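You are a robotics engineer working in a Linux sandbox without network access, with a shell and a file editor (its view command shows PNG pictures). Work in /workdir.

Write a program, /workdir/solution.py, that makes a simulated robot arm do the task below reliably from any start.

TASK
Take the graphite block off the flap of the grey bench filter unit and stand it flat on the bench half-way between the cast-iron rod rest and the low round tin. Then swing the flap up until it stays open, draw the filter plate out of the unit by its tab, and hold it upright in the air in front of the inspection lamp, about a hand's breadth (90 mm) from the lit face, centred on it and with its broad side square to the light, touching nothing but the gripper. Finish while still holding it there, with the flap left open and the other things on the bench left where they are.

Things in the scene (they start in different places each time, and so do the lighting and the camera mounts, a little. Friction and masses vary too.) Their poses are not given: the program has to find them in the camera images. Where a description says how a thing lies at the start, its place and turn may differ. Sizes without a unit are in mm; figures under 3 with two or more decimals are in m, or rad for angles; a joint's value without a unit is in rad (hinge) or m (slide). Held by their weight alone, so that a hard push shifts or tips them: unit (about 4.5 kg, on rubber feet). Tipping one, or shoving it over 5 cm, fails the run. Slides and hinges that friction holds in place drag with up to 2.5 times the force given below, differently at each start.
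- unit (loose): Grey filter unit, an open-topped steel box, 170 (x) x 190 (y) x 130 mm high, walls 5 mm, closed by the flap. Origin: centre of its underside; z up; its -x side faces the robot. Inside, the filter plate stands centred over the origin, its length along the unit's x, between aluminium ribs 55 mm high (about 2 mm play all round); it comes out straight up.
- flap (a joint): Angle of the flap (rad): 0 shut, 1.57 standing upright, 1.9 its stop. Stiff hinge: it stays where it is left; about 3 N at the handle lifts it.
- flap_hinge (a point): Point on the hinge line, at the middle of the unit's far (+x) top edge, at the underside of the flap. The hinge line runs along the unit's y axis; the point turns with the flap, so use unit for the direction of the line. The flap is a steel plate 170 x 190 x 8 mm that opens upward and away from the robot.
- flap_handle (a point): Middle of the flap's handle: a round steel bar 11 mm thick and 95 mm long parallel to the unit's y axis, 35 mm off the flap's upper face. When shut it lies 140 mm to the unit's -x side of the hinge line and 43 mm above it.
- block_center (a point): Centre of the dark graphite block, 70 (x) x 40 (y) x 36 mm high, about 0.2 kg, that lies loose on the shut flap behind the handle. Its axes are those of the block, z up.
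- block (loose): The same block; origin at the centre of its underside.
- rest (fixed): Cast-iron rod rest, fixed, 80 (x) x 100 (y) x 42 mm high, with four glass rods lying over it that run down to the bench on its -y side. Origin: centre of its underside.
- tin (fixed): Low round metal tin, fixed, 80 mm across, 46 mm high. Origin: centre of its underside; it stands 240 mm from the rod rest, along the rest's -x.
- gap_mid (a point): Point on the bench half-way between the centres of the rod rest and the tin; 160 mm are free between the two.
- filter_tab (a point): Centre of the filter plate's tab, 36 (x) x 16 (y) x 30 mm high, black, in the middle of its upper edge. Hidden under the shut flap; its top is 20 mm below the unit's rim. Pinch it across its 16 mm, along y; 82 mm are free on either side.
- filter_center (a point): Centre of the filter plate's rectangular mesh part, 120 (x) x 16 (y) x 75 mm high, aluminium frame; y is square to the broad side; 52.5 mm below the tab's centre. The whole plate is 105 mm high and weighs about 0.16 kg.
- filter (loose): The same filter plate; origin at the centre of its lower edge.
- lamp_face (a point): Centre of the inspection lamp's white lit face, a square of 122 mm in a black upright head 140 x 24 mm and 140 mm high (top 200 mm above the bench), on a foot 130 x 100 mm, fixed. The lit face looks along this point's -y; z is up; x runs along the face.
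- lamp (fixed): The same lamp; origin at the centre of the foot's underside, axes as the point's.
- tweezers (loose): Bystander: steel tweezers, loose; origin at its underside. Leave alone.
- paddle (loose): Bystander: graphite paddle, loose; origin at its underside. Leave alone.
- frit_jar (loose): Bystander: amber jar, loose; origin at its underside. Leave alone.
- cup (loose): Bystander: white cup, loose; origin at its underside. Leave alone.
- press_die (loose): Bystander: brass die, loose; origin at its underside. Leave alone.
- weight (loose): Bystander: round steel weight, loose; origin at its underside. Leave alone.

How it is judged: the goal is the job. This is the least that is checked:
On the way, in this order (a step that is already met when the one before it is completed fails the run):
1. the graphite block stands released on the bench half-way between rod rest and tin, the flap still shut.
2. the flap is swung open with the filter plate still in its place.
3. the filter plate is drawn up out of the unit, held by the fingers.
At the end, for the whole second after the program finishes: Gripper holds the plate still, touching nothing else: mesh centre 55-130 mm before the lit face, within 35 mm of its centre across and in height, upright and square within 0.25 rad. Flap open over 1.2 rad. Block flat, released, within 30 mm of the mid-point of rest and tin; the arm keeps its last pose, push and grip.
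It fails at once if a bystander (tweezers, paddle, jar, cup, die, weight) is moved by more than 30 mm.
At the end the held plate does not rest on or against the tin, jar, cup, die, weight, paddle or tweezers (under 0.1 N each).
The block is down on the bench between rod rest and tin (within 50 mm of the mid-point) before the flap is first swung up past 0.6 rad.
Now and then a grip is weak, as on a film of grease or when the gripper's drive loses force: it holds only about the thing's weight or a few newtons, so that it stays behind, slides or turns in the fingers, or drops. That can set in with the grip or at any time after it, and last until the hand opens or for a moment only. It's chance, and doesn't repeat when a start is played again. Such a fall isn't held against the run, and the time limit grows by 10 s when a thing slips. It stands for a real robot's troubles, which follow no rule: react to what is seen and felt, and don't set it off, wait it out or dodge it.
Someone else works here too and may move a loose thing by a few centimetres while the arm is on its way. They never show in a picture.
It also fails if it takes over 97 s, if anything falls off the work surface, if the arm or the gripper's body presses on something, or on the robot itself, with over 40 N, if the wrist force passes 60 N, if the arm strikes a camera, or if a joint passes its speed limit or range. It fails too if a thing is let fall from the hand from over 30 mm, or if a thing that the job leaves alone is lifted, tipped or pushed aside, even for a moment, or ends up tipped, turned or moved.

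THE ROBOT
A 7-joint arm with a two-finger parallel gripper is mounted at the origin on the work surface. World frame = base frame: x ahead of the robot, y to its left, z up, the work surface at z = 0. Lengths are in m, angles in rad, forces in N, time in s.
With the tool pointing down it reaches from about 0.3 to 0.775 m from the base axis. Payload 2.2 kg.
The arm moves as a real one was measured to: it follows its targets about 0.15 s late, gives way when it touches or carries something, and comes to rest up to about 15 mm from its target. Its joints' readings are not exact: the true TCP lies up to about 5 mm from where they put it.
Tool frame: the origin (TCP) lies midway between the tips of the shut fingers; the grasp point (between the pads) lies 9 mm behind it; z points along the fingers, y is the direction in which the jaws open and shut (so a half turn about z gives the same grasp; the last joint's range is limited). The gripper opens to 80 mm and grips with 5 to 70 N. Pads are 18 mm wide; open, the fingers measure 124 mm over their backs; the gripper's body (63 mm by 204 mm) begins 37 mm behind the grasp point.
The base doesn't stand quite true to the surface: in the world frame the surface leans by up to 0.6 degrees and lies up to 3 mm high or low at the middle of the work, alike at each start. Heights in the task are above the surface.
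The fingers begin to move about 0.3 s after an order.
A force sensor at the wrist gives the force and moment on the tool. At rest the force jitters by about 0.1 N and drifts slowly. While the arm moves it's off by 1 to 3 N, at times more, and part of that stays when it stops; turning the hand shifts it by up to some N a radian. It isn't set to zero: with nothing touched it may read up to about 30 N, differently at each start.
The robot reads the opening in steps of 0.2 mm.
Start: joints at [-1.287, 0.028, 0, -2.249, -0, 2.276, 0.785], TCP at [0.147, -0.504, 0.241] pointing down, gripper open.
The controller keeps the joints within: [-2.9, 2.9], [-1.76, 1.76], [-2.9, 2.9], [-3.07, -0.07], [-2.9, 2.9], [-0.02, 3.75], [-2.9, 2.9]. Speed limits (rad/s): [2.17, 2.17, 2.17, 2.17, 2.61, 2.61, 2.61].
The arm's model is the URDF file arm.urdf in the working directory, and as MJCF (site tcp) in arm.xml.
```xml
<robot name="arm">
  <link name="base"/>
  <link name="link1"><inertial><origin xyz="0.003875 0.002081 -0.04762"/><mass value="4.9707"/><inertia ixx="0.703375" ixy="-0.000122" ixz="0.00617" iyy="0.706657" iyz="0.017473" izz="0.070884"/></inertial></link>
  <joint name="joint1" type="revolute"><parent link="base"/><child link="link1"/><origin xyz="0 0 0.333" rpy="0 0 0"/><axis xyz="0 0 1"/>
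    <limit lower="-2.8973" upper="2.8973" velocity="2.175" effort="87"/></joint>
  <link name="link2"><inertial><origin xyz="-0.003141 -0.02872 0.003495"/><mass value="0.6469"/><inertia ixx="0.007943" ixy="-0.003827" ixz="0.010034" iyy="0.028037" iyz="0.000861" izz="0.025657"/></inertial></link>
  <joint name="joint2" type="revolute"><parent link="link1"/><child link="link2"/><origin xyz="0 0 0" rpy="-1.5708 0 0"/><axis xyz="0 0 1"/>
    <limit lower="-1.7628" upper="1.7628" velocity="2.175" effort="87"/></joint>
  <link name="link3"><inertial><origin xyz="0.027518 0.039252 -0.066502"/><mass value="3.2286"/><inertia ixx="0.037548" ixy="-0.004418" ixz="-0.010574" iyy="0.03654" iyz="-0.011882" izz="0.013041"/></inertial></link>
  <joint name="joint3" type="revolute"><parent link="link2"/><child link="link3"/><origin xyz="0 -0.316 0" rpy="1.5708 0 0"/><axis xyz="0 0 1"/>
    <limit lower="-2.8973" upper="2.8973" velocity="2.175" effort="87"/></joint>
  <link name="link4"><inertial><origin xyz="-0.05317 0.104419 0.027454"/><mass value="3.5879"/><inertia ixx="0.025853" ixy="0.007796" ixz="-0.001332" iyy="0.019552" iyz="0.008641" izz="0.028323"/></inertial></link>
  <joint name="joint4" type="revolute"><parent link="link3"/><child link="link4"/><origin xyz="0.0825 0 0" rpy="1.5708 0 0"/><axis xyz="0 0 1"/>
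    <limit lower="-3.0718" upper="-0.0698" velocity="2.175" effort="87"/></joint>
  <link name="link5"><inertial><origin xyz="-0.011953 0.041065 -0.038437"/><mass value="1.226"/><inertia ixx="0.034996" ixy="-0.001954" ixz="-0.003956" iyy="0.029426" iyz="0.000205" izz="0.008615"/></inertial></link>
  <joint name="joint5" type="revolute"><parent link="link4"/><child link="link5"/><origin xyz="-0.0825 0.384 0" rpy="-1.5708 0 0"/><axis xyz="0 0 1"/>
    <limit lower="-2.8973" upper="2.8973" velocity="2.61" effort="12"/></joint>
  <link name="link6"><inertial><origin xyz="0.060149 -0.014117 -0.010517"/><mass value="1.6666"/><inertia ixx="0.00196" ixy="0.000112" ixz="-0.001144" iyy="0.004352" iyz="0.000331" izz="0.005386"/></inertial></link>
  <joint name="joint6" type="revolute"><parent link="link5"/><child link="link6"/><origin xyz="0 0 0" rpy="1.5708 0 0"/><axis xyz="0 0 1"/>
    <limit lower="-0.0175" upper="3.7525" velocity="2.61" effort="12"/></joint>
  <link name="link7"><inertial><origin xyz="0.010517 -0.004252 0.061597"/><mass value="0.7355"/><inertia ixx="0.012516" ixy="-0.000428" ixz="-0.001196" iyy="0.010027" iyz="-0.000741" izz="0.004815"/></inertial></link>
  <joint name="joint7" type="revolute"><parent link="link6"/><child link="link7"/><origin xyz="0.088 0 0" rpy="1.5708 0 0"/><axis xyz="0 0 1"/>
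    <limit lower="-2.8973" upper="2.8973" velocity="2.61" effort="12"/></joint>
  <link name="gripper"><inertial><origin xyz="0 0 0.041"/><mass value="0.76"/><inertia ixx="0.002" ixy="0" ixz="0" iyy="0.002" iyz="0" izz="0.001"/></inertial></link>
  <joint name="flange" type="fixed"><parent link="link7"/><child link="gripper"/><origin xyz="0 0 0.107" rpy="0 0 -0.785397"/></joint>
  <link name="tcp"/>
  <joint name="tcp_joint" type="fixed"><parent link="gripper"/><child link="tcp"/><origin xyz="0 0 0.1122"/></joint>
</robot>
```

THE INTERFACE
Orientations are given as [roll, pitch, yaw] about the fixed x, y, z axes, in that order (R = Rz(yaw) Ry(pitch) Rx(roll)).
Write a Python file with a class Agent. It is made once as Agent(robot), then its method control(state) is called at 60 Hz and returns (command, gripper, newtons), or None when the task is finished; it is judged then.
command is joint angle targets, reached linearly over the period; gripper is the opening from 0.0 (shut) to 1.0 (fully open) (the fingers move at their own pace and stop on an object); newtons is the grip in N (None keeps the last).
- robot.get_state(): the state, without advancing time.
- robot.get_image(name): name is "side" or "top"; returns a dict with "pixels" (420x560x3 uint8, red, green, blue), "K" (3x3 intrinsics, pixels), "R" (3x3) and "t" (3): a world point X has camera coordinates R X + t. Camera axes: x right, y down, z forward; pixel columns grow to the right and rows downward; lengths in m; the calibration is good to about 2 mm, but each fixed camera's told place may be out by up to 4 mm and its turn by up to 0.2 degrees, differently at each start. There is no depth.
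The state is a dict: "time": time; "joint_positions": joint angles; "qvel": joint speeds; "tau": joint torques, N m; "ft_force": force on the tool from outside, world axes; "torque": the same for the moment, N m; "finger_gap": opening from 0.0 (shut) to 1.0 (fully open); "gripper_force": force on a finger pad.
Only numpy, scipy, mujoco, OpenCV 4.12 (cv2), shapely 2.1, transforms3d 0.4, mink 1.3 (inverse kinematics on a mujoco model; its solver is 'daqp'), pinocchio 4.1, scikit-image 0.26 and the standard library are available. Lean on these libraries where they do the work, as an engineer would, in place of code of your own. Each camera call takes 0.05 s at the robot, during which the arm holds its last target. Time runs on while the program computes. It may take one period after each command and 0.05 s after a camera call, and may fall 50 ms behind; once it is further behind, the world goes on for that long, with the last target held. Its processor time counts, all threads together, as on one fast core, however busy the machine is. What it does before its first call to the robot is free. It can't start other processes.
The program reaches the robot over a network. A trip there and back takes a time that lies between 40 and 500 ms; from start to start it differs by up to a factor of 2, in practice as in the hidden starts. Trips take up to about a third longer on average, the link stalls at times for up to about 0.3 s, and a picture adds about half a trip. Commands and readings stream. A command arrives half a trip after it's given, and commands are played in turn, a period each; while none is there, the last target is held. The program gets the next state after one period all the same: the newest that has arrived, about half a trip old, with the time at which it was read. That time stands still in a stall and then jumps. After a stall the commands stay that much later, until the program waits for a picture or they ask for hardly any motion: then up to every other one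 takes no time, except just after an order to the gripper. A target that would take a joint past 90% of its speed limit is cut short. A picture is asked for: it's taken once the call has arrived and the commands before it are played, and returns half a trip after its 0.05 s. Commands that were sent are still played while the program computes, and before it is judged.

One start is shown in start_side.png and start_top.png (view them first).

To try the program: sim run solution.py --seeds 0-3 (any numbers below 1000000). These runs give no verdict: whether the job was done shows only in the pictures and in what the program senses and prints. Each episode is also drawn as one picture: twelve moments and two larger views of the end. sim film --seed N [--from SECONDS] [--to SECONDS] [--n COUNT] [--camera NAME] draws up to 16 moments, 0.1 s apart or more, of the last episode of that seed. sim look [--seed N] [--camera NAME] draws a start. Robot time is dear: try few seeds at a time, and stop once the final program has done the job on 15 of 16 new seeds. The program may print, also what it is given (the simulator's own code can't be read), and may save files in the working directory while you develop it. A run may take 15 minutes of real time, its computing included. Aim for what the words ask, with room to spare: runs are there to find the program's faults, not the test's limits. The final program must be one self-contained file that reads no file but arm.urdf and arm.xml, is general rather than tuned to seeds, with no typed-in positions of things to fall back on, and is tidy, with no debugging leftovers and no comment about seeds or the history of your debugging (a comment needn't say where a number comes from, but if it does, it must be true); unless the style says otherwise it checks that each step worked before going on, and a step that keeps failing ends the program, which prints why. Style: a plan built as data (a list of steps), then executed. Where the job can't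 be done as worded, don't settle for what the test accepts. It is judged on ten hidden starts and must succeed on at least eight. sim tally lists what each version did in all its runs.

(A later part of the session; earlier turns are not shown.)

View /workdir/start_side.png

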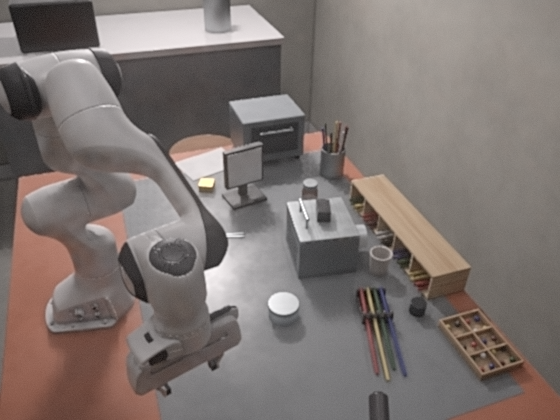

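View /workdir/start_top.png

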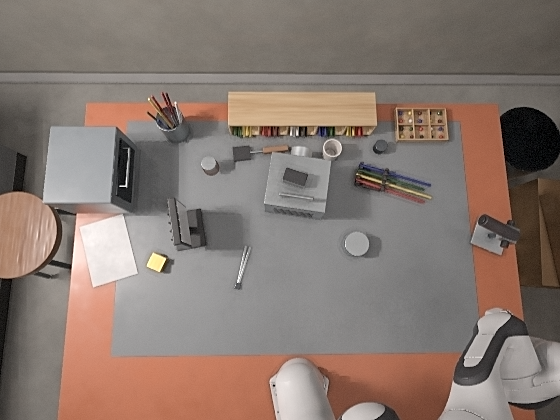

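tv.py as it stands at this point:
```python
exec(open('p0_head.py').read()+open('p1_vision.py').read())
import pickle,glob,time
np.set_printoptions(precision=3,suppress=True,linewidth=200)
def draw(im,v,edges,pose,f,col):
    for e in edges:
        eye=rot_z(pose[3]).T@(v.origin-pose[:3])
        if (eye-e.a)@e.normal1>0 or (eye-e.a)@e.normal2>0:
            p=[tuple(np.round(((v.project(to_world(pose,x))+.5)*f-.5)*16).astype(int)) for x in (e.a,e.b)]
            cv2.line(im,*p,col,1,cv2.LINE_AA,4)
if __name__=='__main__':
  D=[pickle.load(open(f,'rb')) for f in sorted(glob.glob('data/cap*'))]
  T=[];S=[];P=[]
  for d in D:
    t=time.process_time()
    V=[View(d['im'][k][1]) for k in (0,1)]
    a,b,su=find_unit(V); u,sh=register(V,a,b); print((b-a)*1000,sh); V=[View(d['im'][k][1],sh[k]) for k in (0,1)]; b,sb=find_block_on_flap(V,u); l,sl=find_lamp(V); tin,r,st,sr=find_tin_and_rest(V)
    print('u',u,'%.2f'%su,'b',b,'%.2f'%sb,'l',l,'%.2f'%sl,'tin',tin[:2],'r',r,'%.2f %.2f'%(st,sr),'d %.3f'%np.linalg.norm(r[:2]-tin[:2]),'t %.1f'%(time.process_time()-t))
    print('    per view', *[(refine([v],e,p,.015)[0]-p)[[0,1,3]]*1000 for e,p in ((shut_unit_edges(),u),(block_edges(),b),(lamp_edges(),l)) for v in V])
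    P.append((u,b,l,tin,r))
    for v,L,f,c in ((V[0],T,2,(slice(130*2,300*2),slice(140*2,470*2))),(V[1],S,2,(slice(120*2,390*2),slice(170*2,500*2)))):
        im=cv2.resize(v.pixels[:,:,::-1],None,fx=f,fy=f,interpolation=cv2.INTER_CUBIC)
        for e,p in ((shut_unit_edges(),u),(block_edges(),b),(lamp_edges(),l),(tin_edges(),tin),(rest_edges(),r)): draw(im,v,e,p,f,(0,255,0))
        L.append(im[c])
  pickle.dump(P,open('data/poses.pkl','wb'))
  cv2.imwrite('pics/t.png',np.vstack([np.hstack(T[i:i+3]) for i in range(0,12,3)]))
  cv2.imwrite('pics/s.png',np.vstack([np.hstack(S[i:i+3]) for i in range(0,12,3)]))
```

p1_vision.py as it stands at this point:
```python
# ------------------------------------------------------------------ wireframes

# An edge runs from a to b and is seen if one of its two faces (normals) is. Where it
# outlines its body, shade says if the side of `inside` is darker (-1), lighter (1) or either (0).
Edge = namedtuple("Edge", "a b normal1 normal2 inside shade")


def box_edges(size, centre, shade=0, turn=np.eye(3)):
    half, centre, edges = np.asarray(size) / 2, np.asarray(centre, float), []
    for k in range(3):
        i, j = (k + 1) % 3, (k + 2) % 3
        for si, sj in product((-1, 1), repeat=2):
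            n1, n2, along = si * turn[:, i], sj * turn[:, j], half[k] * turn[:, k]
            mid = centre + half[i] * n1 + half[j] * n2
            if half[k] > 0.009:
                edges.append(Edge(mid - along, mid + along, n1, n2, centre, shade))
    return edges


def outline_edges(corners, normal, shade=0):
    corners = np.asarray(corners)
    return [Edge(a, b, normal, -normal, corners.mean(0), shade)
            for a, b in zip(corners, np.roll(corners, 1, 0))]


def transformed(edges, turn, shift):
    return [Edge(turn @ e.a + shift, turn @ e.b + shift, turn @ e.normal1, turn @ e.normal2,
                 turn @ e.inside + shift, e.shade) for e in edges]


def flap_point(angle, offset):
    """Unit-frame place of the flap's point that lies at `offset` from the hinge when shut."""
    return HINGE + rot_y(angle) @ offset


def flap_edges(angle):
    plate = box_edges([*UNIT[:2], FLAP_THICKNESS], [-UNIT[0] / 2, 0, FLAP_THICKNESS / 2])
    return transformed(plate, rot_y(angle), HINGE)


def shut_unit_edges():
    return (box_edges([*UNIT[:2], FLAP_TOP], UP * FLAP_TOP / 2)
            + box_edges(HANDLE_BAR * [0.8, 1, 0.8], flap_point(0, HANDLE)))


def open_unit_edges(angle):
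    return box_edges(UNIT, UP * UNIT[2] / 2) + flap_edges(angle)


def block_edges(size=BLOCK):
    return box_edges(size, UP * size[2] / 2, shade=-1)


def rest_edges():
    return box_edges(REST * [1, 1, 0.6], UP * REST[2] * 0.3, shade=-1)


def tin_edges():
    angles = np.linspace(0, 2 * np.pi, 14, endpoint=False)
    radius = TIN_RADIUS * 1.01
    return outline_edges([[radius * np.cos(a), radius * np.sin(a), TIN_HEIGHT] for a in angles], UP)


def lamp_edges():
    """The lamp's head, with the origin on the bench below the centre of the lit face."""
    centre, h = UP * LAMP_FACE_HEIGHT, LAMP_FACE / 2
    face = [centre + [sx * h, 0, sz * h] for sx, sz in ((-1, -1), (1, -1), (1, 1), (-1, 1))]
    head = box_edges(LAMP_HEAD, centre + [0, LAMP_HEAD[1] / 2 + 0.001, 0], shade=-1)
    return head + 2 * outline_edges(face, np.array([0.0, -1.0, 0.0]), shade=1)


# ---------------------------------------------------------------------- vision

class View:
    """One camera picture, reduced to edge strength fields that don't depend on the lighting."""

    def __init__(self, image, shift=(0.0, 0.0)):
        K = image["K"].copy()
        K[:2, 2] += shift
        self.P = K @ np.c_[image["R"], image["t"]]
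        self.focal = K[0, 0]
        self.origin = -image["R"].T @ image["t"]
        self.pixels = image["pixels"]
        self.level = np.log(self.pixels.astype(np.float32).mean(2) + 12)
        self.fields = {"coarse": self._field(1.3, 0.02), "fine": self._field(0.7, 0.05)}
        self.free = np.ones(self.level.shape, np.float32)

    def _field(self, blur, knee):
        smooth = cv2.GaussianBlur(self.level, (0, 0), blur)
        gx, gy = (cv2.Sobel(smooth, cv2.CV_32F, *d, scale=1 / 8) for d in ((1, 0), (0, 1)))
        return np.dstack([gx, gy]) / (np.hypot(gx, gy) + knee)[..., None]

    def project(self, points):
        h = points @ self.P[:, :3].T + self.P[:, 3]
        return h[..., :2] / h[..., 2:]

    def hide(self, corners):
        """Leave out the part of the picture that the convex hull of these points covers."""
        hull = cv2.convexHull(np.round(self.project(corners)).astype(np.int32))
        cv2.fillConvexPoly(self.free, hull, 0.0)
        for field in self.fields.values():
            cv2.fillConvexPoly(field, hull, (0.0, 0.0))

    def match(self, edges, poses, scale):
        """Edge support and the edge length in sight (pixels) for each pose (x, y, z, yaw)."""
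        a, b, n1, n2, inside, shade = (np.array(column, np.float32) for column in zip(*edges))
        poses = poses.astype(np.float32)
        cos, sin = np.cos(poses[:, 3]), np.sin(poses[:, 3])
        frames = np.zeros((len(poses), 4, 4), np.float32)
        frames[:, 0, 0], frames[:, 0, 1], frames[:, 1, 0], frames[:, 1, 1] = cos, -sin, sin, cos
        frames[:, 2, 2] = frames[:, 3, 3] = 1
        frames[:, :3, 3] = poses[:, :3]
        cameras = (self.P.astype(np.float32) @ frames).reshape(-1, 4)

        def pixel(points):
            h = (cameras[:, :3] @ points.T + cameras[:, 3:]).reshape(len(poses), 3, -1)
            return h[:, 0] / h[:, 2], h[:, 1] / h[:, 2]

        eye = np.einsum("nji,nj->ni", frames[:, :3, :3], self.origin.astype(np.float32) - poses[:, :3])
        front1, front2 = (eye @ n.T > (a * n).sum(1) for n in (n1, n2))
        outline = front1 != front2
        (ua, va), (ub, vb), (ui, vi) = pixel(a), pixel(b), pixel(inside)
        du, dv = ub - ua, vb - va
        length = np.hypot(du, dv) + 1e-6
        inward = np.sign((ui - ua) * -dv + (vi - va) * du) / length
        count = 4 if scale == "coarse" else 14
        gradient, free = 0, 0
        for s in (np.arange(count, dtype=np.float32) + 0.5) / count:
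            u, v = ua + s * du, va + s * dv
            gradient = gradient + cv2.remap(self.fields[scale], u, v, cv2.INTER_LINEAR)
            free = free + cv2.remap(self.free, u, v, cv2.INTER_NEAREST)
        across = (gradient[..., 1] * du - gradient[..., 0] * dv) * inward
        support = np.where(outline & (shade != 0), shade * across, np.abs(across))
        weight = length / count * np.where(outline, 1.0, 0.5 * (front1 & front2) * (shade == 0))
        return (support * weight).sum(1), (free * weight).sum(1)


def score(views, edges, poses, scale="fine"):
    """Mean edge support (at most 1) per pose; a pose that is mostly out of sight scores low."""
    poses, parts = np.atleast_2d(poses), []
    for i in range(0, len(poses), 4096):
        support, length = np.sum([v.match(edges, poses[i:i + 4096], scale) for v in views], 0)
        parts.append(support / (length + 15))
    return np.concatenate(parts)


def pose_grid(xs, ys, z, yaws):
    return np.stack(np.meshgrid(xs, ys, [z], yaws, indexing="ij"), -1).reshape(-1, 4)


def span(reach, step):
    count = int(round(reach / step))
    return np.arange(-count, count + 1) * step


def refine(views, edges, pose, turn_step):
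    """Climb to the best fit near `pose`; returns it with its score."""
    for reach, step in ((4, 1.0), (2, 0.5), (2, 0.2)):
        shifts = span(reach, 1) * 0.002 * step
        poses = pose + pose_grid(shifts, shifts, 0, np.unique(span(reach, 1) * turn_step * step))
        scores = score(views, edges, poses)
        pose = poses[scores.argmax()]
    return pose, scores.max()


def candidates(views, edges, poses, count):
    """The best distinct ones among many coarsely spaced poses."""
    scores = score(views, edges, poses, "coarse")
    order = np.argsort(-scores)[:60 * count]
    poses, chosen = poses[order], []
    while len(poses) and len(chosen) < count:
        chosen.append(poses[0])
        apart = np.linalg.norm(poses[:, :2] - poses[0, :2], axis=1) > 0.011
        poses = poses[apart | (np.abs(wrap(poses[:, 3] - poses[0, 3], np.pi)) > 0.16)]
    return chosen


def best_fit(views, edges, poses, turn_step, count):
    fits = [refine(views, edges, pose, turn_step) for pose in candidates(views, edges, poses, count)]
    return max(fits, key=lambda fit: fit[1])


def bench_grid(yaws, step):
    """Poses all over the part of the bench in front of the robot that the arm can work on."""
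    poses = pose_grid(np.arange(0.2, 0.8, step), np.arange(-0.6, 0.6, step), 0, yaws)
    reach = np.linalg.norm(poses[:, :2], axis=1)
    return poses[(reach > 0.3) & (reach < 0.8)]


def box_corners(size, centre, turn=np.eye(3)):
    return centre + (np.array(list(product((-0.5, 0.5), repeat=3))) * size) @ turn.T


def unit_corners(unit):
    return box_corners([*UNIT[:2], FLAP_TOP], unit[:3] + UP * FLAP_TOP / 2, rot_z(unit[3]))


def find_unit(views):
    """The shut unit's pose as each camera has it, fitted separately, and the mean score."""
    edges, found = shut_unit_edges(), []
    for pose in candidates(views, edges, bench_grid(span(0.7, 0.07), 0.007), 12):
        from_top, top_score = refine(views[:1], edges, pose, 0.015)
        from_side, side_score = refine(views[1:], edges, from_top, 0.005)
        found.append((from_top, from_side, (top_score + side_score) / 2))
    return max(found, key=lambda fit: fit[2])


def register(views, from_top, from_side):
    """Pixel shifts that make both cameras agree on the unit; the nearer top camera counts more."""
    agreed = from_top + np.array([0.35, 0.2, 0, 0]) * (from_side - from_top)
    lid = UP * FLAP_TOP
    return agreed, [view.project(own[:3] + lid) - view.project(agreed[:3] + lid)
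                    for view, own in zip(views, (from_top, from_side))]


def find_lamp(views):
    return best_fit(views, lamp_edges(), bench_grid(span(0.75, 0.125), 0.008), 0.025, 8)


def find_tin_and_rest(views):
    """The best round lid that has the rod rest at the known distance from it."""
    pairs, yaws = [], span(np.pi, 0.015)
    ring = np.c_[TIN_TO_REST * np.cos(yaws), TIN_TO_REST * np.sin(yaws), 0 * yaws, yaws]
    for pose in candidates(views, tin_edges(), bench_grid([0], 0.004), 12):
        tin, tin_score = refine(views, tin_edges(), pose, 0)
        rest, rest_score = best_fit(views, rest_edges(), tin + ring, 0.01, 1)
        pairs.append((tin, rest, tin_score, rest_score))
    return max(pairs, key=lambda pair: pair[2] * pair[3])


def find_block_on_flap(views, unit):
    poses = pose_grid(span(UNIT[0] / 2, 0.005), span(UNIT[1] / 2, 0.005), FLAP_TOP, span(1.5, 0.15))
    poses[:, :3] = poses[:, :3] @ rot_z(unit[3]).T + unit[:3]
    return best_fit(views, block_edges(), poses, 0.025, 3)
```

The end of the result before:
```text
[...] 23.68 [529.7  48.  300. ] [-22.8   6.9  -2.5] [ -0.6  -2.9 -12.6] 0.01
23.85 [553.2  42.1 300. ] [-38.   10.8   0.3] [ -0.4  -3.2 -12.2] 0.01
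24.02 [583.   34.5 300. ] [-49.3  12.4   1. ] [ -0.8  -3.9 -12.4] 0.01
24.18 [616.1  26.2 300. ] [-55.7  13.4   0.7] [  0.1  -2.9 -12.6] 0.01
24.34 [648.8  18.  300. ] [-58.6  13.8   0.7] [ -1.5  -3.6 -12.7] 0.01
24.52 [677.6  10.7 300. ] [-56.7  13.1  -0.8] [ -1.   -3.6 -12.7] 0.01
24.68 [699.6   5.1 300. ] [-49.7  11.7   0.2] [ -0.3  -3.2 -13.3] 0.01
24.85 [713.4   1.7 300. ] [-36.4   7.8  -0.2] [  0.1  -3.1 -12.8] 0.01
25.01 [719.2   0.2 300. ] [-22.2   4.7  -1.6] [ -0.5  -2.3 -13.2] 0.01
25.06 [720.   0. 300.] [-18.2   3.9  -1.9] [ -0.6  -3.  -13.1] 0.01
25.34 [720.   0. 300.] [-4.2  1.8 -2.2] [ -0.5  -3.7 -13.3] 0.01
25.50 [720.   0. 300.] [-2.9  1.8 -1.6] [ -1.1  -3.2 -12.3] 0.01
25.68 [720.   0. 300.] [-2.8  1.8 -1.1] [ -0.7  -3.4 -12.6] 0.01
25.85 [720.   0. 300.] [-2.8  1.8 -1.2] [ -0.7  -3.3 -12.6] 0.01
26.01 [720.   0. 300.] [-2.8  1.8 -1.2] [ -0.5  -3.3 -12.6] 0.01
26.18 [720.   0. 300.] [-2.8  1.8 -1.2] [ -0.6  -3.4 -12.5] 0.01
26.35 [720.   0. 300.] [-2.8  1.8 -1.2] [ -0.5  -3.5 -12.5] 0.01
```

```bash
cd /workdir; python - <<'E'
s=open('p1_vision.py').read()
i=s.index('    def hide('); j=s.index('    def match(')
s=s[:i]+'''    def hide(self, corners):
        """Leave out the part of the picture that the convex hull of these points covers."""
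        hull = cv2.convexHull(np.round(self.project(corners)).astype(np.int32))
        for layer in (self.free, *self.fields.values()):
            cv2.fillConvexPoly(layer, hull, 0)

    def colourfulness(self, points):
        u, v = self.project(points).astype(np.float32).T
        colours = cv2.remap(self.pixels, u[None], v[None], cv2.INTER_LINEAR)[0].astype(float)
        return np.mean(np.ptp(colours, axis=1) / (colours.max(1) + 10))

'''+s[j:]
s=s.replace("        self.focal = K[0, 0]\n","")
s=s.replace('''        pairs.append((tin, rest, tin_score, rest_score))
    return max(pairs, key=lambda pair: pair[2] * pair[3])
''','''        rods = pose_grid(span(0.03, 0.003), [-0.07, -0.10, -0.13], 0.02, [0])[:, :3]
        has_rods = views[0].colourfulness(rest[:3] + rods @ rot_z(rest[3]).T) > 0.1
        pairs.append((tin, rest, np.sqrt(abs(tin_score * rest_score)) * (1.0 if has_rods else 0.6)))
    return max(pairs, key=lambda pair: pair[2])
''').replace('that has the rod rest at','that has the rest, with its coloured rods, at').replace('the known distance from it','the known distance')
s+='''def track(views, edges, pose, turn_reach, turn_step):
    """Where a thing last seen at `pose` is now, and whether it has been moved."""
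    here, here_score = refine(views, edges, pose, turn_step)
    around = pose + pose_grid(span(0.07, 0.005), span(0.07, 0.005), 0, span(turn_reach, 5 * turn_step))
    best, best_score = best_fit(views, edges, around, turn_step, 3)
    if best_score < here_score + 0.03:
        best, best_score = here, here_score
    moved = best_score > score(views, edges, pose)[0] + 0.12 and np.linalg.norm((best - pose)[:2]) > 0.005
    return (best if moved else pose), moved, best_score


def find_flap_angle(views, unit):
    angles = np.arange(0, 1.92, 0.02)
    scores = [score(views, flap_edges(angle), unit)[0] for angle in angles]
    return angles[np.argmax(scores)], max(scores)


'''
open('p1_vision.py','w').write(s)
s=open('tv.py').read()
s=s.replace("tin,r,st,sr=find_tin_and_rest(V)","tin,r,st=find_tin_and_rest(V); sr=V[0].colourfulness(r[:3]+pose_grid(span(0.03, 0.003), [-0.07, -0.10, -0.13], 0.02, [0])[:, :3]@rot_z(r[3]).T)")
open('tv.py','w').write(s)
E
cat > p2_arm.py <<'E'
# ------------------------------------------------------------------------- arm

def hand_frame(yaw, tilt):
    """Tool axes: pointing down, turned by yaw, then tilted about the jaw axis."""
    return rot_z(yaw) @ rot_y(tilt) @ np.diag([1.0, -1.0, -1.0])


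class Arm:
    """Moves the grasp point. Motions are generators that yield once per control period.

    A hand pose is (x, y, z, yaw, tilt). The arm stops short of its targets, so a trim
    integrates the remaining error along the axes on which the goal is standing still.
    """

    def __init__(self, state):
        self.model = mujoco.MjModel.from_xml_path("arm.xml")
        self.data = mujoco.MjData(self.model)
        self.ik = mink.Configuration(self.model, state["joint_positions"].copy())
        self.reach_task = mink.FrameTask("tcp", "site", 1.0, 0.4, lm_damping=0.01)
        self.elbow_task = mink.PostureTask(self.model, [0, 0, 0.02, 0, 0, 0, 0])
        self.elbow_task.set_target(self.ik.q)
        speeds = {f"joint{i + 1}": 1.5 if i < 4 else 2.0 for i in range(7)}
        self.limits = [mink.ConfigurationLimit(self.model, min_distance_from_limits=0.03),
                       mink.VelocityLimit(self.model, speeds)]
        self.forces = deque(maxlen=4)
        self.stale = 0
        self.state = state
        self.sense(state)
        self.goal = np.r_[self.position, np.arctan2(self.frame[1, 0], self.frame[0, 0]), 0.0]
        self.recent_goals = deque([self.goal], maxlen=20)
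        self.trim, self.turn_trim, self.trimming = np.zeros(3), np.zeros(3), True
        self.opening, self.newtons = MAX_OPENING, 30.0
        self.held_width = None
        self.tare()

    def sense(self, state):
        self.stale = self.stale + 1 if state["time"] == self.state["time"] else 0
        self.state = state
        self.forces.append(state["ft_force"])
        self.data.qpos[:] = state["joint_positions"]
        mujoco.mj_kinematics(self.model, self.data)
        self.frame = self.data.site("tcp").xmat.reshape(3, 3).copy()
        self.position = self.data.site("tcp").xpos - PAD_BEHIND_TCP * self.frame[:, 2]
        self.gap = state["finger_gap"] * MAX_OPENING

    def command(self):
        frame = hand_frame(*self.goal[3:])
        self._update_trim(frame)
        frame = Rotation.from_rotvec(self.turn_trim).as_matrix() @ frame
        tcp = self.goal[:3] + self.trim + PAD_BEHIND_TCP * frame[:, 2]
        self.reach_task.set_target(mink.SE3.from_rotation_and_translation(mink.SO3.from_matrix(frame), tcp))
        velocity = mink.solve_ik(self.ik, [self.reach_task, self.elbow_task], DT, "daqp", 1e-5, limits=self.limits)
        self.ik.integrate_inplace(velocity, DT)
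        return self.ik.q, self.opening / MAX_OPENING, self.newtons

    def _update_trim(self, frame):
        self.recent_goals.append(self.goal.copy())
        if not self.trimming or self.stale:
            return
        travel = np.ptp(self.recent_goals, axis=0)
        error = np.clip(self.goal[:3] - self.position, -0.005, 0.005)
        self.trim += 3.0 * DT * error * (travel[:3] < 0.001) * (np.abs(error) > 0.0005)
        self.trim = np.clip(self.trim * np.where(travel[:3] > 0.01, 0.97, 1.0), -0.015, 0.015)
        if travel[3:].max() < 0.005:
            turn = Rotation.from_matrix(frame @ self.frame.T).as_rotvec()
            self.turn_trim += 2.0 * DT * np.clip(turn, -0.02, 0.02) * (np.abs(turn) > 0.004)
            self.turn_trim = np.clip(self.turn_trim, -0.05, 0.05)
        else:
            self.turn_trim *= 0.97

    def tare(self):
        self.force_zero = np.mean(self.forces, 0)

    @property
    def force(self):
        return np.mean(self.forces, 0) - self.force_zero

    def outlines(self):
        """Point clouds whose hulls cover the arm's parts, for masking them in pictures."""
        def in_hand(size, centre):
            return box_corners(size, self.position + self.frame @ centre, self.frame)

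        parts = [in_hand([HAND_BODY[0] + 0.008, HAND_BODY[1] + 0.008, 0.085], [0, 0, -0.075])]
        for side in (-1, 1):
            parts.append(in_hand([0.026, 0.026, 0.056], [0, side * (self.gap / 2 + 0.010), -0.016]))
        ball = np.array([p / np.linalg.norm(p) for p in product((-1.0, 0.0, 1.0), repeat=3) if any(p)])
        joints = [self.data.body(name).xpos for name in ("link2", "link3", "link4", "link5", "link7", "gripper")]
        for a, b, radius in zip(joints, joints[1:], (0.09, 0.09, 0.095, 0.075, 0.058)):
            parts.append(np.r_[a + radius * ball, b + radius * ball])
        return parts

    def nearest_yaw(self, yaw, position):
        """Of the yaws that give the same grasp, the nearest that the last joint can reach."""
        middle = np.arctan2(position[1], position[0]) + np.pi / 4
        options = [y for y in yaw + np.pi * np.arange(-3, 4) if abs(y - middle) < 2.4]
        return min(options, key=lambda y: abs(y - self.goal[3]))

    def tick(self):
        """Let one period pass, and notice if the fingers have lost what they held."""
        yield
        if self.held_width and self.gap < self.held_width - 0.006:
            self.held_width = None
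            raise StepFailed("it slipped out of the fingers")

    def wait(self, seconds):
        for _ in range(round(seconds / DT)):
            yield from self.tick()

    def follow(self, path, seconds, force_limit, give=None):
        """Run through path(0..1). `give` projects on the directions in which to yield to forces."""
        offset, count = np.zeros(5), max(round(seconds / DT), 1)
        for u in np.arange(1, count + 1) / count:
            progress = u - np.sin(2 * np.pi * u) / (2 * np.pi)
            if give is not None:
                push = give(progress) @ self.force
                offset[:3] += 0.003 * DT * (push - np.clip(push, -1.0, 1.0))
            self.goal = path(progress) + offset
            yield from self.tick()
            while self.stale > 3 and force_limit < 12:
                yield from self.tick()
            if np.linalg.norm(self.force) > force_limit:
                self.goal = np.r_[self.position, self.goal[3:]]
                raise StepFailed(f"the hand met {np.linalg.norm(self.force):.0f} N of resistance")

    def move(self, position, yaw=None, tilt=0.0, speed=0.25, force_limit=18.0, give=None):
        start = self.goal.copy()
        change = np.r_[position, start[3] if yaw is None else yaw, tilt] - start
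        seconds = max(np.linalg.norm(change[:3]) / speed + 0.25, abs(change[3]) / 0.9, abs(change[4]) / 0.6)
        yield from self.follow(lambda s: start + s * change, seconds, force_limit, give)

    def move_to_height(self, z, **options):
        yield from self.move(np.r_[self.goal[:2], z], tilt=self.goal[4], **options)

    def settle(self, tolerance=0.0015, patience=1.5):
        for _ in range(round(patience / DT)):
            yield from self.tick()
            still = np.abs(self.state["qvel"]).max() < 0.03 and not self.stale
            if still and np.linalg.norm(self.goal[:3] - self.position) < tolerance:
                return

    def feel_down(self, lowest, newtons=3.0):
        """Sink slowly until something carries the hand; returns that height, or None at `lowest`."""
        self.tare()
        while self.position[2] > lowest and self.goal[2] > lowest - 0.02:
            if not self.stale:
                self.goal[2] -= 0.022 * DT
            yield from self.tick()
            if self.force[2] > newtons:
                self.goal[2] = self.position[2]
                return self.position[2]
        self.goal[2] = self.position[2]
        return None

    def grip(self, width, newtons, slack=0.003):
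        """Close on something that should be `width` across."""
        self.opening, self.newtons, self.trimming = 0.0, newtons, False
        start, gaps = self.gap, deque(maxlen=12)
        for _ in range(round(2.5 / DT)):
            yield
            if not self.stale:
                gaps.append(self.gap)
            if len(gaps) == gaps.maxlen and np.ptp(gaps) < 0.0005 and self.gap < start - 0.002:
                break
        if abs(self.gap - width) > slack:
            raise StepFailed(f"the fingers closed to {self.gap * 1000:.0f} mm, not {width * 1000:.0f} mm")
        self.held_width = self.gap

    def open(self, width):
        self.held_width, self.opening = None, width
        for _ in range(round(2.0 / DT)):
            yield
            if abs(self.gap - width) < 0.003:
                break
        self.trimming = True


E
cat > p3_job.py <<'E'
# ------------------------------------------------------------------------- job

BLOCK_GRIP_HEIGHT = 0.021      # grasp point above the block's underside
TAB_GRIP_DEPTH = 0.011         # grasp point below the tab's top
HANDLE_SWING = 1.25            # further up, the flap's edge would meet the hand
FLAP_OPEN = 1.84
CRUISE_HEIGHT = 0.245


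def footprint(size, x, y, yaw):
    shape = affinity.rotate(box(-size[0] / 2, -size[1] / 2, size[0] / 2, size[1] / 2), yaw, (0, 0), True)
    return affinity.translate(shape, x, y)


def require(condition, problem):
    if not condition:
        raise StepFailed(problem)


class Job:
    """What is known about the scene, and the actions and checks that the plan is made of."""

    def __init__(self, robot, arm):
        self.robot, self.arm = robot, arm
        self.shifts = [(0.0, 0.0), (0.0, 0.0)]
        self.unit = self.block = self.lamp = self.tin = self.rest = self.gap_mid = None
        self.flap = 0.0
        self.height_error = 0.0

    def pictures(self):
        return [self.robot.get_image(name) for name in ("top", "side")]

    def views(self, pictures):
        views = [View(picture, shift) for picture, shift in zip(pictures, self.shifts)]
        for view, outline in product(views, self.arm.outlines()):
            view.hide(outline)
        return views

    def look(self):
        return self.views(self.pictures())

    def on_unit(self, point):
        """Where the arm's own readings put a point given in the unit's frame."""
        return to_world(self.unit, point) + UP * self.height_error

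    def unit_moved(self, views):
        edges = shut_unit_edges() if self.flap < 0.05 else open_unit_edges(self.flap)
        self.unit, moved, quality = track(views, edges, self.unit, 0.24, 0.012)
        note("unit", self.unit, moved, quality)
        return moved

    def survey(self):
        yield from self.arm.settle(0.01)
        self.shifts = [(0.0, 0.0), (0.0, 0.0)]
        pictures = self.pictures()
        views = self.views(pictures)
        from_top, from_side, quality = find_unit(views)
        require(quality > 0.3, "the filter unit is not to be seen")
        self.unit, self.shifts = register(views, from_top, from_side)
        views = self.views(pictures)
        self.block, q2 = find_block_on_flap(views, self.unit)
        require(q2 > 0.25, "the block is not to be seen on the flap")
        self.tin, self.rest, q3 = find_tin_and_rest(views)
        require(q3 > 0.35, "the tin and the rod rest are not to be seen")
        self.gap_mid = (self.tin[:3] + self.rest[:3]) / 2
        for view in views:
            view.hide(unit_corners(self.unit))
        self.lamp, q4 = find_lamp(views)
        require(q4 > 0.22, "the lamp is not to be seen")
        note("survey", self.unit, self.block, self.gap_mid, self.lamp, quality, q2, q3, q4)

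    def back_off(self):
        """Let go and rise clear of everything."""
        arm = self.arm
        yield from arm.open(min(max(arm.opening, arm.gap + 0.016), MAX_OPENING))
        arm.tare()
        yield from arm.move_to_height(max(arm.goal[2] + 0.06, CRUISE_HEIGHT), speed=0.15, force_limit=35)
        yield from arm.settle(0.01)
        arm.tare()

    # The block

    def block_moved(self, views):
        self.block, moved, quality = track(views, block_edges(), self.block, 0.75, 0.025)
        note("block", self.block, moved, quality)
        return moved

    def grip_block(self):
        arm = self.arm
        arm.opening = 0.076
        for _ in range(4):
            over = self.block[:3] + UP * (BLOCK[2] + 0.055)
            yield from arm.move(over, arm.nearest_yaw(self.block[3], over), speed=0.33)
            yield from arm.settle(0.003)
            if not self.block_moved(self.look()):
                break
        arm.tare()
        yield from arm.move_to_height(self.block[2] + BLOCK_GRIP_HEIGHT + self.height_error, speed=0.06, force_limit=7)
        yield from arm.settle(0.003, 0.8)
        require(not self.block_moved(self.look()), "the block has been moved")
        yield from arm.grip(BLOCK[1], 45)

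    def set_down_yaw(self):
        """The hand's yaw over the gap that keeps its body clear of the unit, then of tin and rest."""
        unit = footprint(UNIT, *self.unit[[0, 1, 3]])
        rods = footprint([0.09, 0.28], *to_world(self.rest, [0, -0.09, 0])[:2], self.rest[3])
        low = rods | Point(self.tin[:2]).buffer(TIN_RADIUS)

        def merit(yaw):
            body = footprint(HAND_BODY, *self.gap_mid[:2], yaw)
            return (3 * min(body.distance(unit), 0.03) + min(body.distance(low), 0.02)
                    - 0.003 * abs(yaw - self.arm.goal[3]))

        return max((self.arm.nearest_yaw(yaw, self.gap_mid) for yaw in span(1.55, 0.05)), key=merit)

    def set_block_down(self):
        arm = self.arm
        arm.trimming = True
        above_handle = flap_point(0, HANDLE)[2] + 0.022 + BLOCK_GRIP_HEIGHT
        yield from arm.move_to_height(above_handle, speed=0.1)
        yaw = self.set_down_yaw()
        yield from arm.move(self.gap_mid + UP * above_handle, yaw, speed=0.2)
        yield from arm.settle(0.008, 0.5)
        yield from arm.move_to_height(BLOCK_GRIP_HEIGHT + 0.028, speed=0.13, force_limit=10)
        yield from arm.settle(0.003, 0.8)
        z = yield from arm.feel_down(BLOCK_GRIP_HEIGHT - 0.016)
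        note("touch bench", z)
        yield from arm.open(0.066)
        self.block = np.r_[self.gap_mid, yaw]
        yield from arm.move_to_height(CRUISE_HEIGHT)

    def check_block(self):
        yield from self.arm.settle(0.01)
        views = self.look()
        self.block_moved(views)
        self.unit_moved(views)
        require(np.linalg.norm(self.block[:2] - self.gap_mid[:2]) < 0.015, "the block is not in the middle of the gap")

    # The flap

    def grip_handle(self):
        arm = self.arm
        arm.opening = 0.042
        for _ in range(4):
            bar = self.on_unit(flap_point(self.flap, HANDLE))
            yield from arm.move(bar + UP * 0.065, arm.nearest_yaw(self.unit[3] + np.pi / 2, bar))
            yield from arm.settle()
            if not self.unit_moved(self.look()):
                break
        arm.tare()
        yield from arm.move_to_height(bar[2] - 0.008, speed=0.06, force_limit=7)
        yield from arm.settle(0.003, 0.6)
        touch = yield from arm.feel_down(FLAP_TOP + PAD_BEHIND_TCP - 0.012)
        require(touch is not None, "the fingertips did not find the flap")
        self.height_error = touch - FLAP_TOP - PAD_BEHIND_TCP
        note("height error", self.height_error)
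        yield from arm.move(self.on_unit(flap_point(self.flap, HANDLE)) - UP * 0.002, speed=0.08)
        yield from arm.settle()
        arm.tare()
        yield from arm.grip(HANDLE_BAR[0], 30)

    def swing_flap(self):
        arm, start = self.arm, self.flap
        turn = rot_z(self.unit[3])
        offset = arm.goal - np.r_[self.on_unit(flap_point(start, HANDLE)), 0, 0]

        def arc(s):
            return offset + np.r_[self.on_unit(flap_point(start + s * (HANDLE_SWING - start), HANDLE)), 0, 0]

        def off_arc(s):
            along = turn @ rot_y(start + s * (HANDLE_SWING - start) + np.pi / 2) @ HANDLE
            return np.eye(3) - np.outer(along, along) / (along @ along)

        yield from arm.follow(arc, 0.6 + 2.0 * (HANDLE_SWING - start), 28, off_arc)
        yield from arm.wait(0.4)
        arm.goal[:3] = arm.position - arm.trim
        yield from arm.open(0.026)
        self.flap = HANDLE_SWING
        yield from arm.move_to_height(self.on_unit(flap_point(np.pi / 2, [-UNIT[0], 0, 0]))[2] + 0.04, speed=0.12)

    def push_flap_open(self):
        arm = self.arm
        arm.opening = 0.0
        edge = flap_point(self.flap, [-UNIT[0], 0, 0])
        start = self.on_unit([edge[0] - 0.035, 0, edge[2] - 0.012])
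        yield from arm.move(np.r_[start[:2], arm.goal[2]], arm.nearest_yaw(self.unit[3], start))
        yield from arm.settle(0.004, 0.6)
        arm.tare()
        yield from arm.move(start, speed=0.08, force_limit=8)
        end = flap_point(FLAP_OPEN, [-UNIT[0] + 0.025, 0, 0]) + [-0.009, 0, PAD_BEHIND_TCP]
        arm.trimming = False
        yield from arm.move(self.on_unit(end), speed=0.07, force_limit=18)
        yield from arm.wait(0.4)
        arm.trimming = True
        arm.opening = 0.05
        self.flap = FLAP_OPEN
        yield from arm.move(self.on_unit([0, 0, 0.24]), speed=0.15)

    def check_flap(self):
        yield from self.arm.settle(0.004)
        self.flap, quality = find_flap_angle(self.look(), self.unit)
        note("flap", self.flap, quality)
        require(self.flap > 1.6, "the flap is not open far enough")

    # The filter plate

    def grip_tab(self):
        arm = self.arm
        arm.opening = 0.05
        for _ in range(4):
            over = self.on_unit(UP * 0.19)
            yield from arm.move(over, arm.nearest_yaw(self.unit[3], over), speed=0.15)
            yield from arm.settle()
            if not self.unit_moved(self.look()):
                break
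        arm.tare()
        yield from arm.move(self.on_unit(UP * (TAB_TOP - TAB_GRIP_DEPTH)), speed=0.06, force_limit=7)
        yield from arm.settle()
        arm.tare()
        yield from arm.grip(TAB[1], 60)
        note("tab force", arm.force)

    def draw_plate(self):
        arm = self.arm
        sideways = np.diag([1.0, 1.0, 0.0])
        yield from arm.move(arm.goal[:3], speed=0.01, force_limit=25, give=lambda s: sideways)
        yield from arm.move(arm.goal[:3] + UP * 0.07, speed=0.05, force_limit=25, give=lambda s: sideways)
        arm.goal[:2] = arm.position[:2]
        arm.trimming = True
        yield from arm.move(self.on_unit(UP * (UNIT[2] + 0.025 + PLATE_HEIGHT - TAB_GRIP_DEPTH)), speed=0.12)
        yield from arm.settle(0.004)
        self.look()

    def hold_pose(self):
        """The mesh centre's pose nearest to the asked one that keeps plate and hand clear of the unit."""
        walls = footprint(UNIT, *self.unit[[0, 1, 3]])
        body_height = LAMP_FACE_HEIGHT + MESH[2] / 2 + TAB[2] - TAB_GRIP_DEPTH + 0.037
        near = HINGE[0] - (body_height - HINGE[2]) / np.tan(self.flap)
        flap = footprint([0.08, UNIT[1]], *to_world(self.unit, [near + 0.04, 0, 0])[:2], self.unit[3])
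        options = []
        for across, closer, turn in product(span(0.024, 0.006), span(0.028, 0.004), span(0.16, 0.04)):
            cost = (across / 0.035) ** 2 + (closer / 0.035) ** 2 + (turn / 0.25) ** 2
            options.append((cost, across, closer, turn))
        best = None
        for cost, across, closer, turn in sorted(options):
            pose = np.r_[to_world(self.lamp, [across, closer - LAMP_DISTANCE, LAMP_FACE_HEIGHT]), self.lamp[3] + turn]
            flat = pose[[0, 1, 3]]
            room = min(footprint(MESH, *flat).distance(walls), footprint(HAND_BODY, *flat).distance(flap))
            cost += 3 * (max(0.013 - room, 0) / 0.01) ** 2
            if best is None or cost < best[0]:
                best = cost, pose, room, (across, closer, turn)
            if room >= 0.013:
                break
        note("hold", best)
        return best[1]

    def present_plate(self):
        arm = self.arm
        pose = self.hold_pose()
        target = pose[:3] + UP * (MESH[2] / 2 + TAB[2] - TAB_GRIP_DEPTH + self.height_error)
        local = rot_z(self.unit[3]).T @ (target - self.unit[:3])
        yaw = arm.nearest_yaw(pose[3], target)
        if local[0] > 0.015:
            high = LAMP_FACE_HEIGHT + LAMP_HEAD[2] / 2 + 0.02 + PLATE_HEIGHT - TAB_GRIP_DEPTH
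            yield from arm.move_to_height(high, speed=0.15)
            yield from arm.move(self.on_unit([0, local[1], high]), yaw, speed=0.15)
        yield from arm.move(np.r_[target[:2], arm.goal[2]], yaw, speed=0.15)
        yield from arm.settle()
        arm.tare()
        yield from arm.move(target, speed=0.07, force_limit=7)
        yield from arm.settle()
        note("final", arm.position - target, arm.force)
        self.look()


# ------------------------------------------------------------------------ plan

# If a step fails, `recover` is run and the plan goes on from the step named `resume`.
Step = namedtuple("Step", "name action recover resume", defaults=(None, None))
TRIES = 3

PLAN = [
    Step("survey the bench", Job.survey),
    Step("grip the block", Job.grip_block, Job.back_off),
    Step("set the block down", Job.set_block_down, Job.back_off, "grip the block"),
    Step("check the block", Job.check_block, None, "grip the block"),
    Step("grip the handle", Job.grip_handle, Job.back_off),
    Step("swing the flap up", Job.swing_flap, Job.back_off, "grip the handle"),
    Step("push the flap open", Job.push_flap_open),
    Step("check the flap", Job.check_flap),
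    Step("grip the tab", Job.grip_tab, Job.back_off),
    Step("draw the plate", Job.draw_plate, Job.back_off, "grip the tab"),
    Step("present the plate", Job.present_plate),
]


class Agent:
    def __init__(self, robot):
        self.arm = Arm(robot.get_state())
        self.job = Job(robot, self.arm)
        self.routine = self.execute(PLAN)

    def execute(self, plan):
        names, failures, index = [step.name for step in plan], [0] * len(plan), 0
        while index < len(plan):
            step = plan[index]
            note("STEP", step.name)
            try:
                yield from step.action(self.job)
                index += 1
                continue
            except StepFailed as problem:
                failures[index] += 1
                print(f"Could not {step.name}: {problem}.")
            if failures[index] >= TRIES:
                print(f"Giving up after {TRIES} tries.")
                return
            try:
                if step.recover:
                    yield from step.recover(self.job)
            except StepFailed as problem:
                print(f"Giving up, no way to recover: {problem}.")
                return
            index = names.index(step.resume or step.name)
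        print("Done: the filter plate is held in front of the lamp.")

    def control(self, state):
        self.arm.sense(state)
        try:
            next(self.routine)
        except StopIteration:
            return None
        return self.arm.command()
E
cat > dev_tail.py <<'E'

import pickle, time as _t
np.set_printoptions(precision=3,suppress=True,linewidth=200)
_A=Agent; _G={}
def note(*a):
    s='%.1f '%_G['a'].arm.state['time']+' '.join('%.3f'%x if isinstance(x,(float,np.floating)) else str(x) for x in a)
    _G['a'].notes.append(s)
    if a[0]!='STEP' or True: print(s)
class _R:
    def __init__(s,r,a): s.r=r; s.a=a
    def get_state(s): return s.r.get_state()
    def get_image(s,n):
        im=s.r.get_image(n); j=s.a.job
        s.a.ims.append(dict(name=n,im=im,state=s.a.arm.state,know={k:(v.copy() if hasattr(v,'copy') else v) for k,v in j.__dict__.items() if k not in('robot','arm','first_views')})); return im
class Agent(_A):
    def __init__(s,robot):
        _G['a']=s; s.L=[]; s.ims=[]; s.notes=[]; s.id='%d'%(_t.time_ns()//1000%10**10); print('id',s.id); super().__init__(_R(robot,s))
    def control(s,st):
        try: c=super().control(st)
        except Exception:
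            import traceback; print(traceback.format_exc()); c=None
        a=s.arm; s.L.append([st['time'],*a.goal,*a.position,*a.force,a.gap,st['gripper_force'],*st['ft_force'],*st['torque']])
        if c is None or (st['time']>95 and not hasattr(s,'sv')): s.sv=1; pickle.dump(dict(L=np.array(s.L),ims=s.ims,notes=s.notes),open('/workdir/data/run_%s.pkl'%s.id,'wb'))
        return c
E
cat > build.sh <<'E'
cat p0_head.py p1_vision.py p2_arm.py p3_job.py dev_tail.py > dev.py
cat p0_head.py p1_vision.py p2_arm.py p3_job.py | grep -v '^ *note(' > solution.py
E
sh build.sh; OMP_NUM_THREADS=1 python tv.py | grep ^u | cut -c90-; sim run dev.py --seeds 2
```

```text
275] 0.48 tin [ 0.392 -0.307] r [ 0.602 -0.197  0.     0.489] 0.48 0.24 d 0.237 t 1.7
7  0.    -0.118] 0.46 tin [ 0.422 -0.395] r [ 0.631 -0.281  0.     0.49 ] 0.58 0.26 d 0.239 t 1.6
0.    0.082] 0.48 tin [ 0.352 -0.238] r [ 0.587 -0.29   0.    -0.242] 0.63 0.27 d 0.241 t 1.6
  0.152] 0.38 tin [ 0.378 -0.291] r [ 0.618 -0.323  0.    -0.126] 0.58 0.24 d 0.242 t 1.6
6  0.    -0.253] 0.35 tin [ 0.382 -0.349] r [ 0.624 -0.345  0.    -0.043] 0.54 0.27 d 0.242 t 1.6
.    -0.263] 0.39 tin [ 0.39  -0.239] r [ 0.629 -0.262  0.    -0.115] 0.56 0.27 d 0.240 t 1.6
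3  0.    -0.273] 0.47 tin [ 0.391 -0.359] r [ 0.628 -0.313  0.     0.178] 0.55 0.26 d 0.241 t 1.6
0.    0.005] 0.50 tin [ 0.394 -0.404] r [ 0.62  -0.324  0.     0.41 ] 0.55 0.20 d 0.240 t 1.5
.    -0.113] 0.38 tin [ 0.406 -0.295] r [ 0.64  -0.234  0.     0.22 ] 0.54 0.27 d 0.241 t 1.8
0.    0.263] 0.33 tin [ 0.365 -0.348] r [ 0.603 -0.305  0.     0.122] 0.59 0.26 d 0.242 t 2.7
6  0.    -0.02 ] 0.37 tin [ 0.385 -0.397] r [ 0.589 -0.27   0.     0.586] 0.59 0.26 d 0.240 t 2.8
0.    0.263] 0.37 tin [ 0.392 -0.412] r [ 0.619 -0.332  0.     0.354] 0.55 0.27 d 0.241 t 1.7
seed 2: ran (74.89 s, 2.82 s of it while the program computed)
  peaks (forces smoothed over 0.04 s; joint_speed as a share of its limit): {'wrist_N': 23.15, 'joint_speed': 0.67}
  printed:
    id 6445587316
    0.0 STEP survey the bench
    0.0 survey [ 0.545  0.123  0.    -0.206] [0.578 0.128 0.138 0.425] [ 0.498 -0.307  0.   ] [ 0.522  0.151  0.    -0.213] 0.488 0.580 0.577 0.440
    0.0 STEP grip the block
    5.7 block [0.578 0.128 0.138 0.425] False 0.515
    8.4 block [0.586 0.135 0.138 0.402] True 0.530
    Could not grip the block: the block has been moved.
    10.6 STEP grip the block
    12.1 block [0.579 0.128 0.138 0.515] True 0.516
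    14.3 block [0.579 0.128 0.138 0.515] False 0.511
    16.1 block [0.579 0.128 0.138 0.515] False 0.544
    17.4 STEP set the block down
    24.6 touch bench 0.024
    26.4 STEP check the block
    28.0 block [ 0.503 -0.309  0.     0.07 ] True 0.640
    28.0 unit [ 0.545  0.123  0.    -0.206] False 0.532
    28.0 STEP grip the handle
    31.4 unit [ 0.545  0.123  0.    -0.206] False 0.559
    34.4 height error 0.004
    37.5 STEP swing the flap up
    42.3 STEP push the flap open
    48.9 STEP check the flap
    49.4 flap 1.780 0.509
    49.4 STEP grip the tab
    51.3 unit [ 0.545  0.123  0.    -0.206] False 0.535
    54.8 tab force [-0.89  -1.305  0.995]
    54.8 STEP draw the plate
    Could not draw the plate: it slipped out of the fingers.
    58.0 STEP grip the tab
    60.1 unit [ 0.545  0.123  0.    -0.206] False 0.531
    64.1 tab force [-0.289 -0.304  0.31 ]
    64.1 STEP draw the plate
    67.9 STEP present the plate
    67.9 hold (np.float64(5.0699999999999985), array([ 0.503,  0.063,  0.13 , -0.213]), 0.0, (np.float64(0.0), np.float64(0.0), np.float64(0.0)))
    Could not present the plate: the hand met 7 N of resistance.
    70.9 STEP present the plate
    70.9 hold (np.float64(5.0699999999999985), array([ 0.503,  0.063,  0.13 , -0.213]), 0.0, (np.float64(0.0), np.float64(0.0), np.float64(0.0)))
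    Could not present the plate: the hand met 19 N of resistance.
    71.2 STEP present the plate
    71.2 hold (np.float64(5.0699999999999985), array([ 0.503,  0.063,  0.13 , -0.213]), 0.0, (np.float64(0.0), np.float64(0.0), np.float64(0.0)))
    Could not present the plate: the hand met 7 N of resistance.
    Giving up after 3 tries.
seed 2 drawn, picture: /workdir/pics/film_14_2.png
1 run
```

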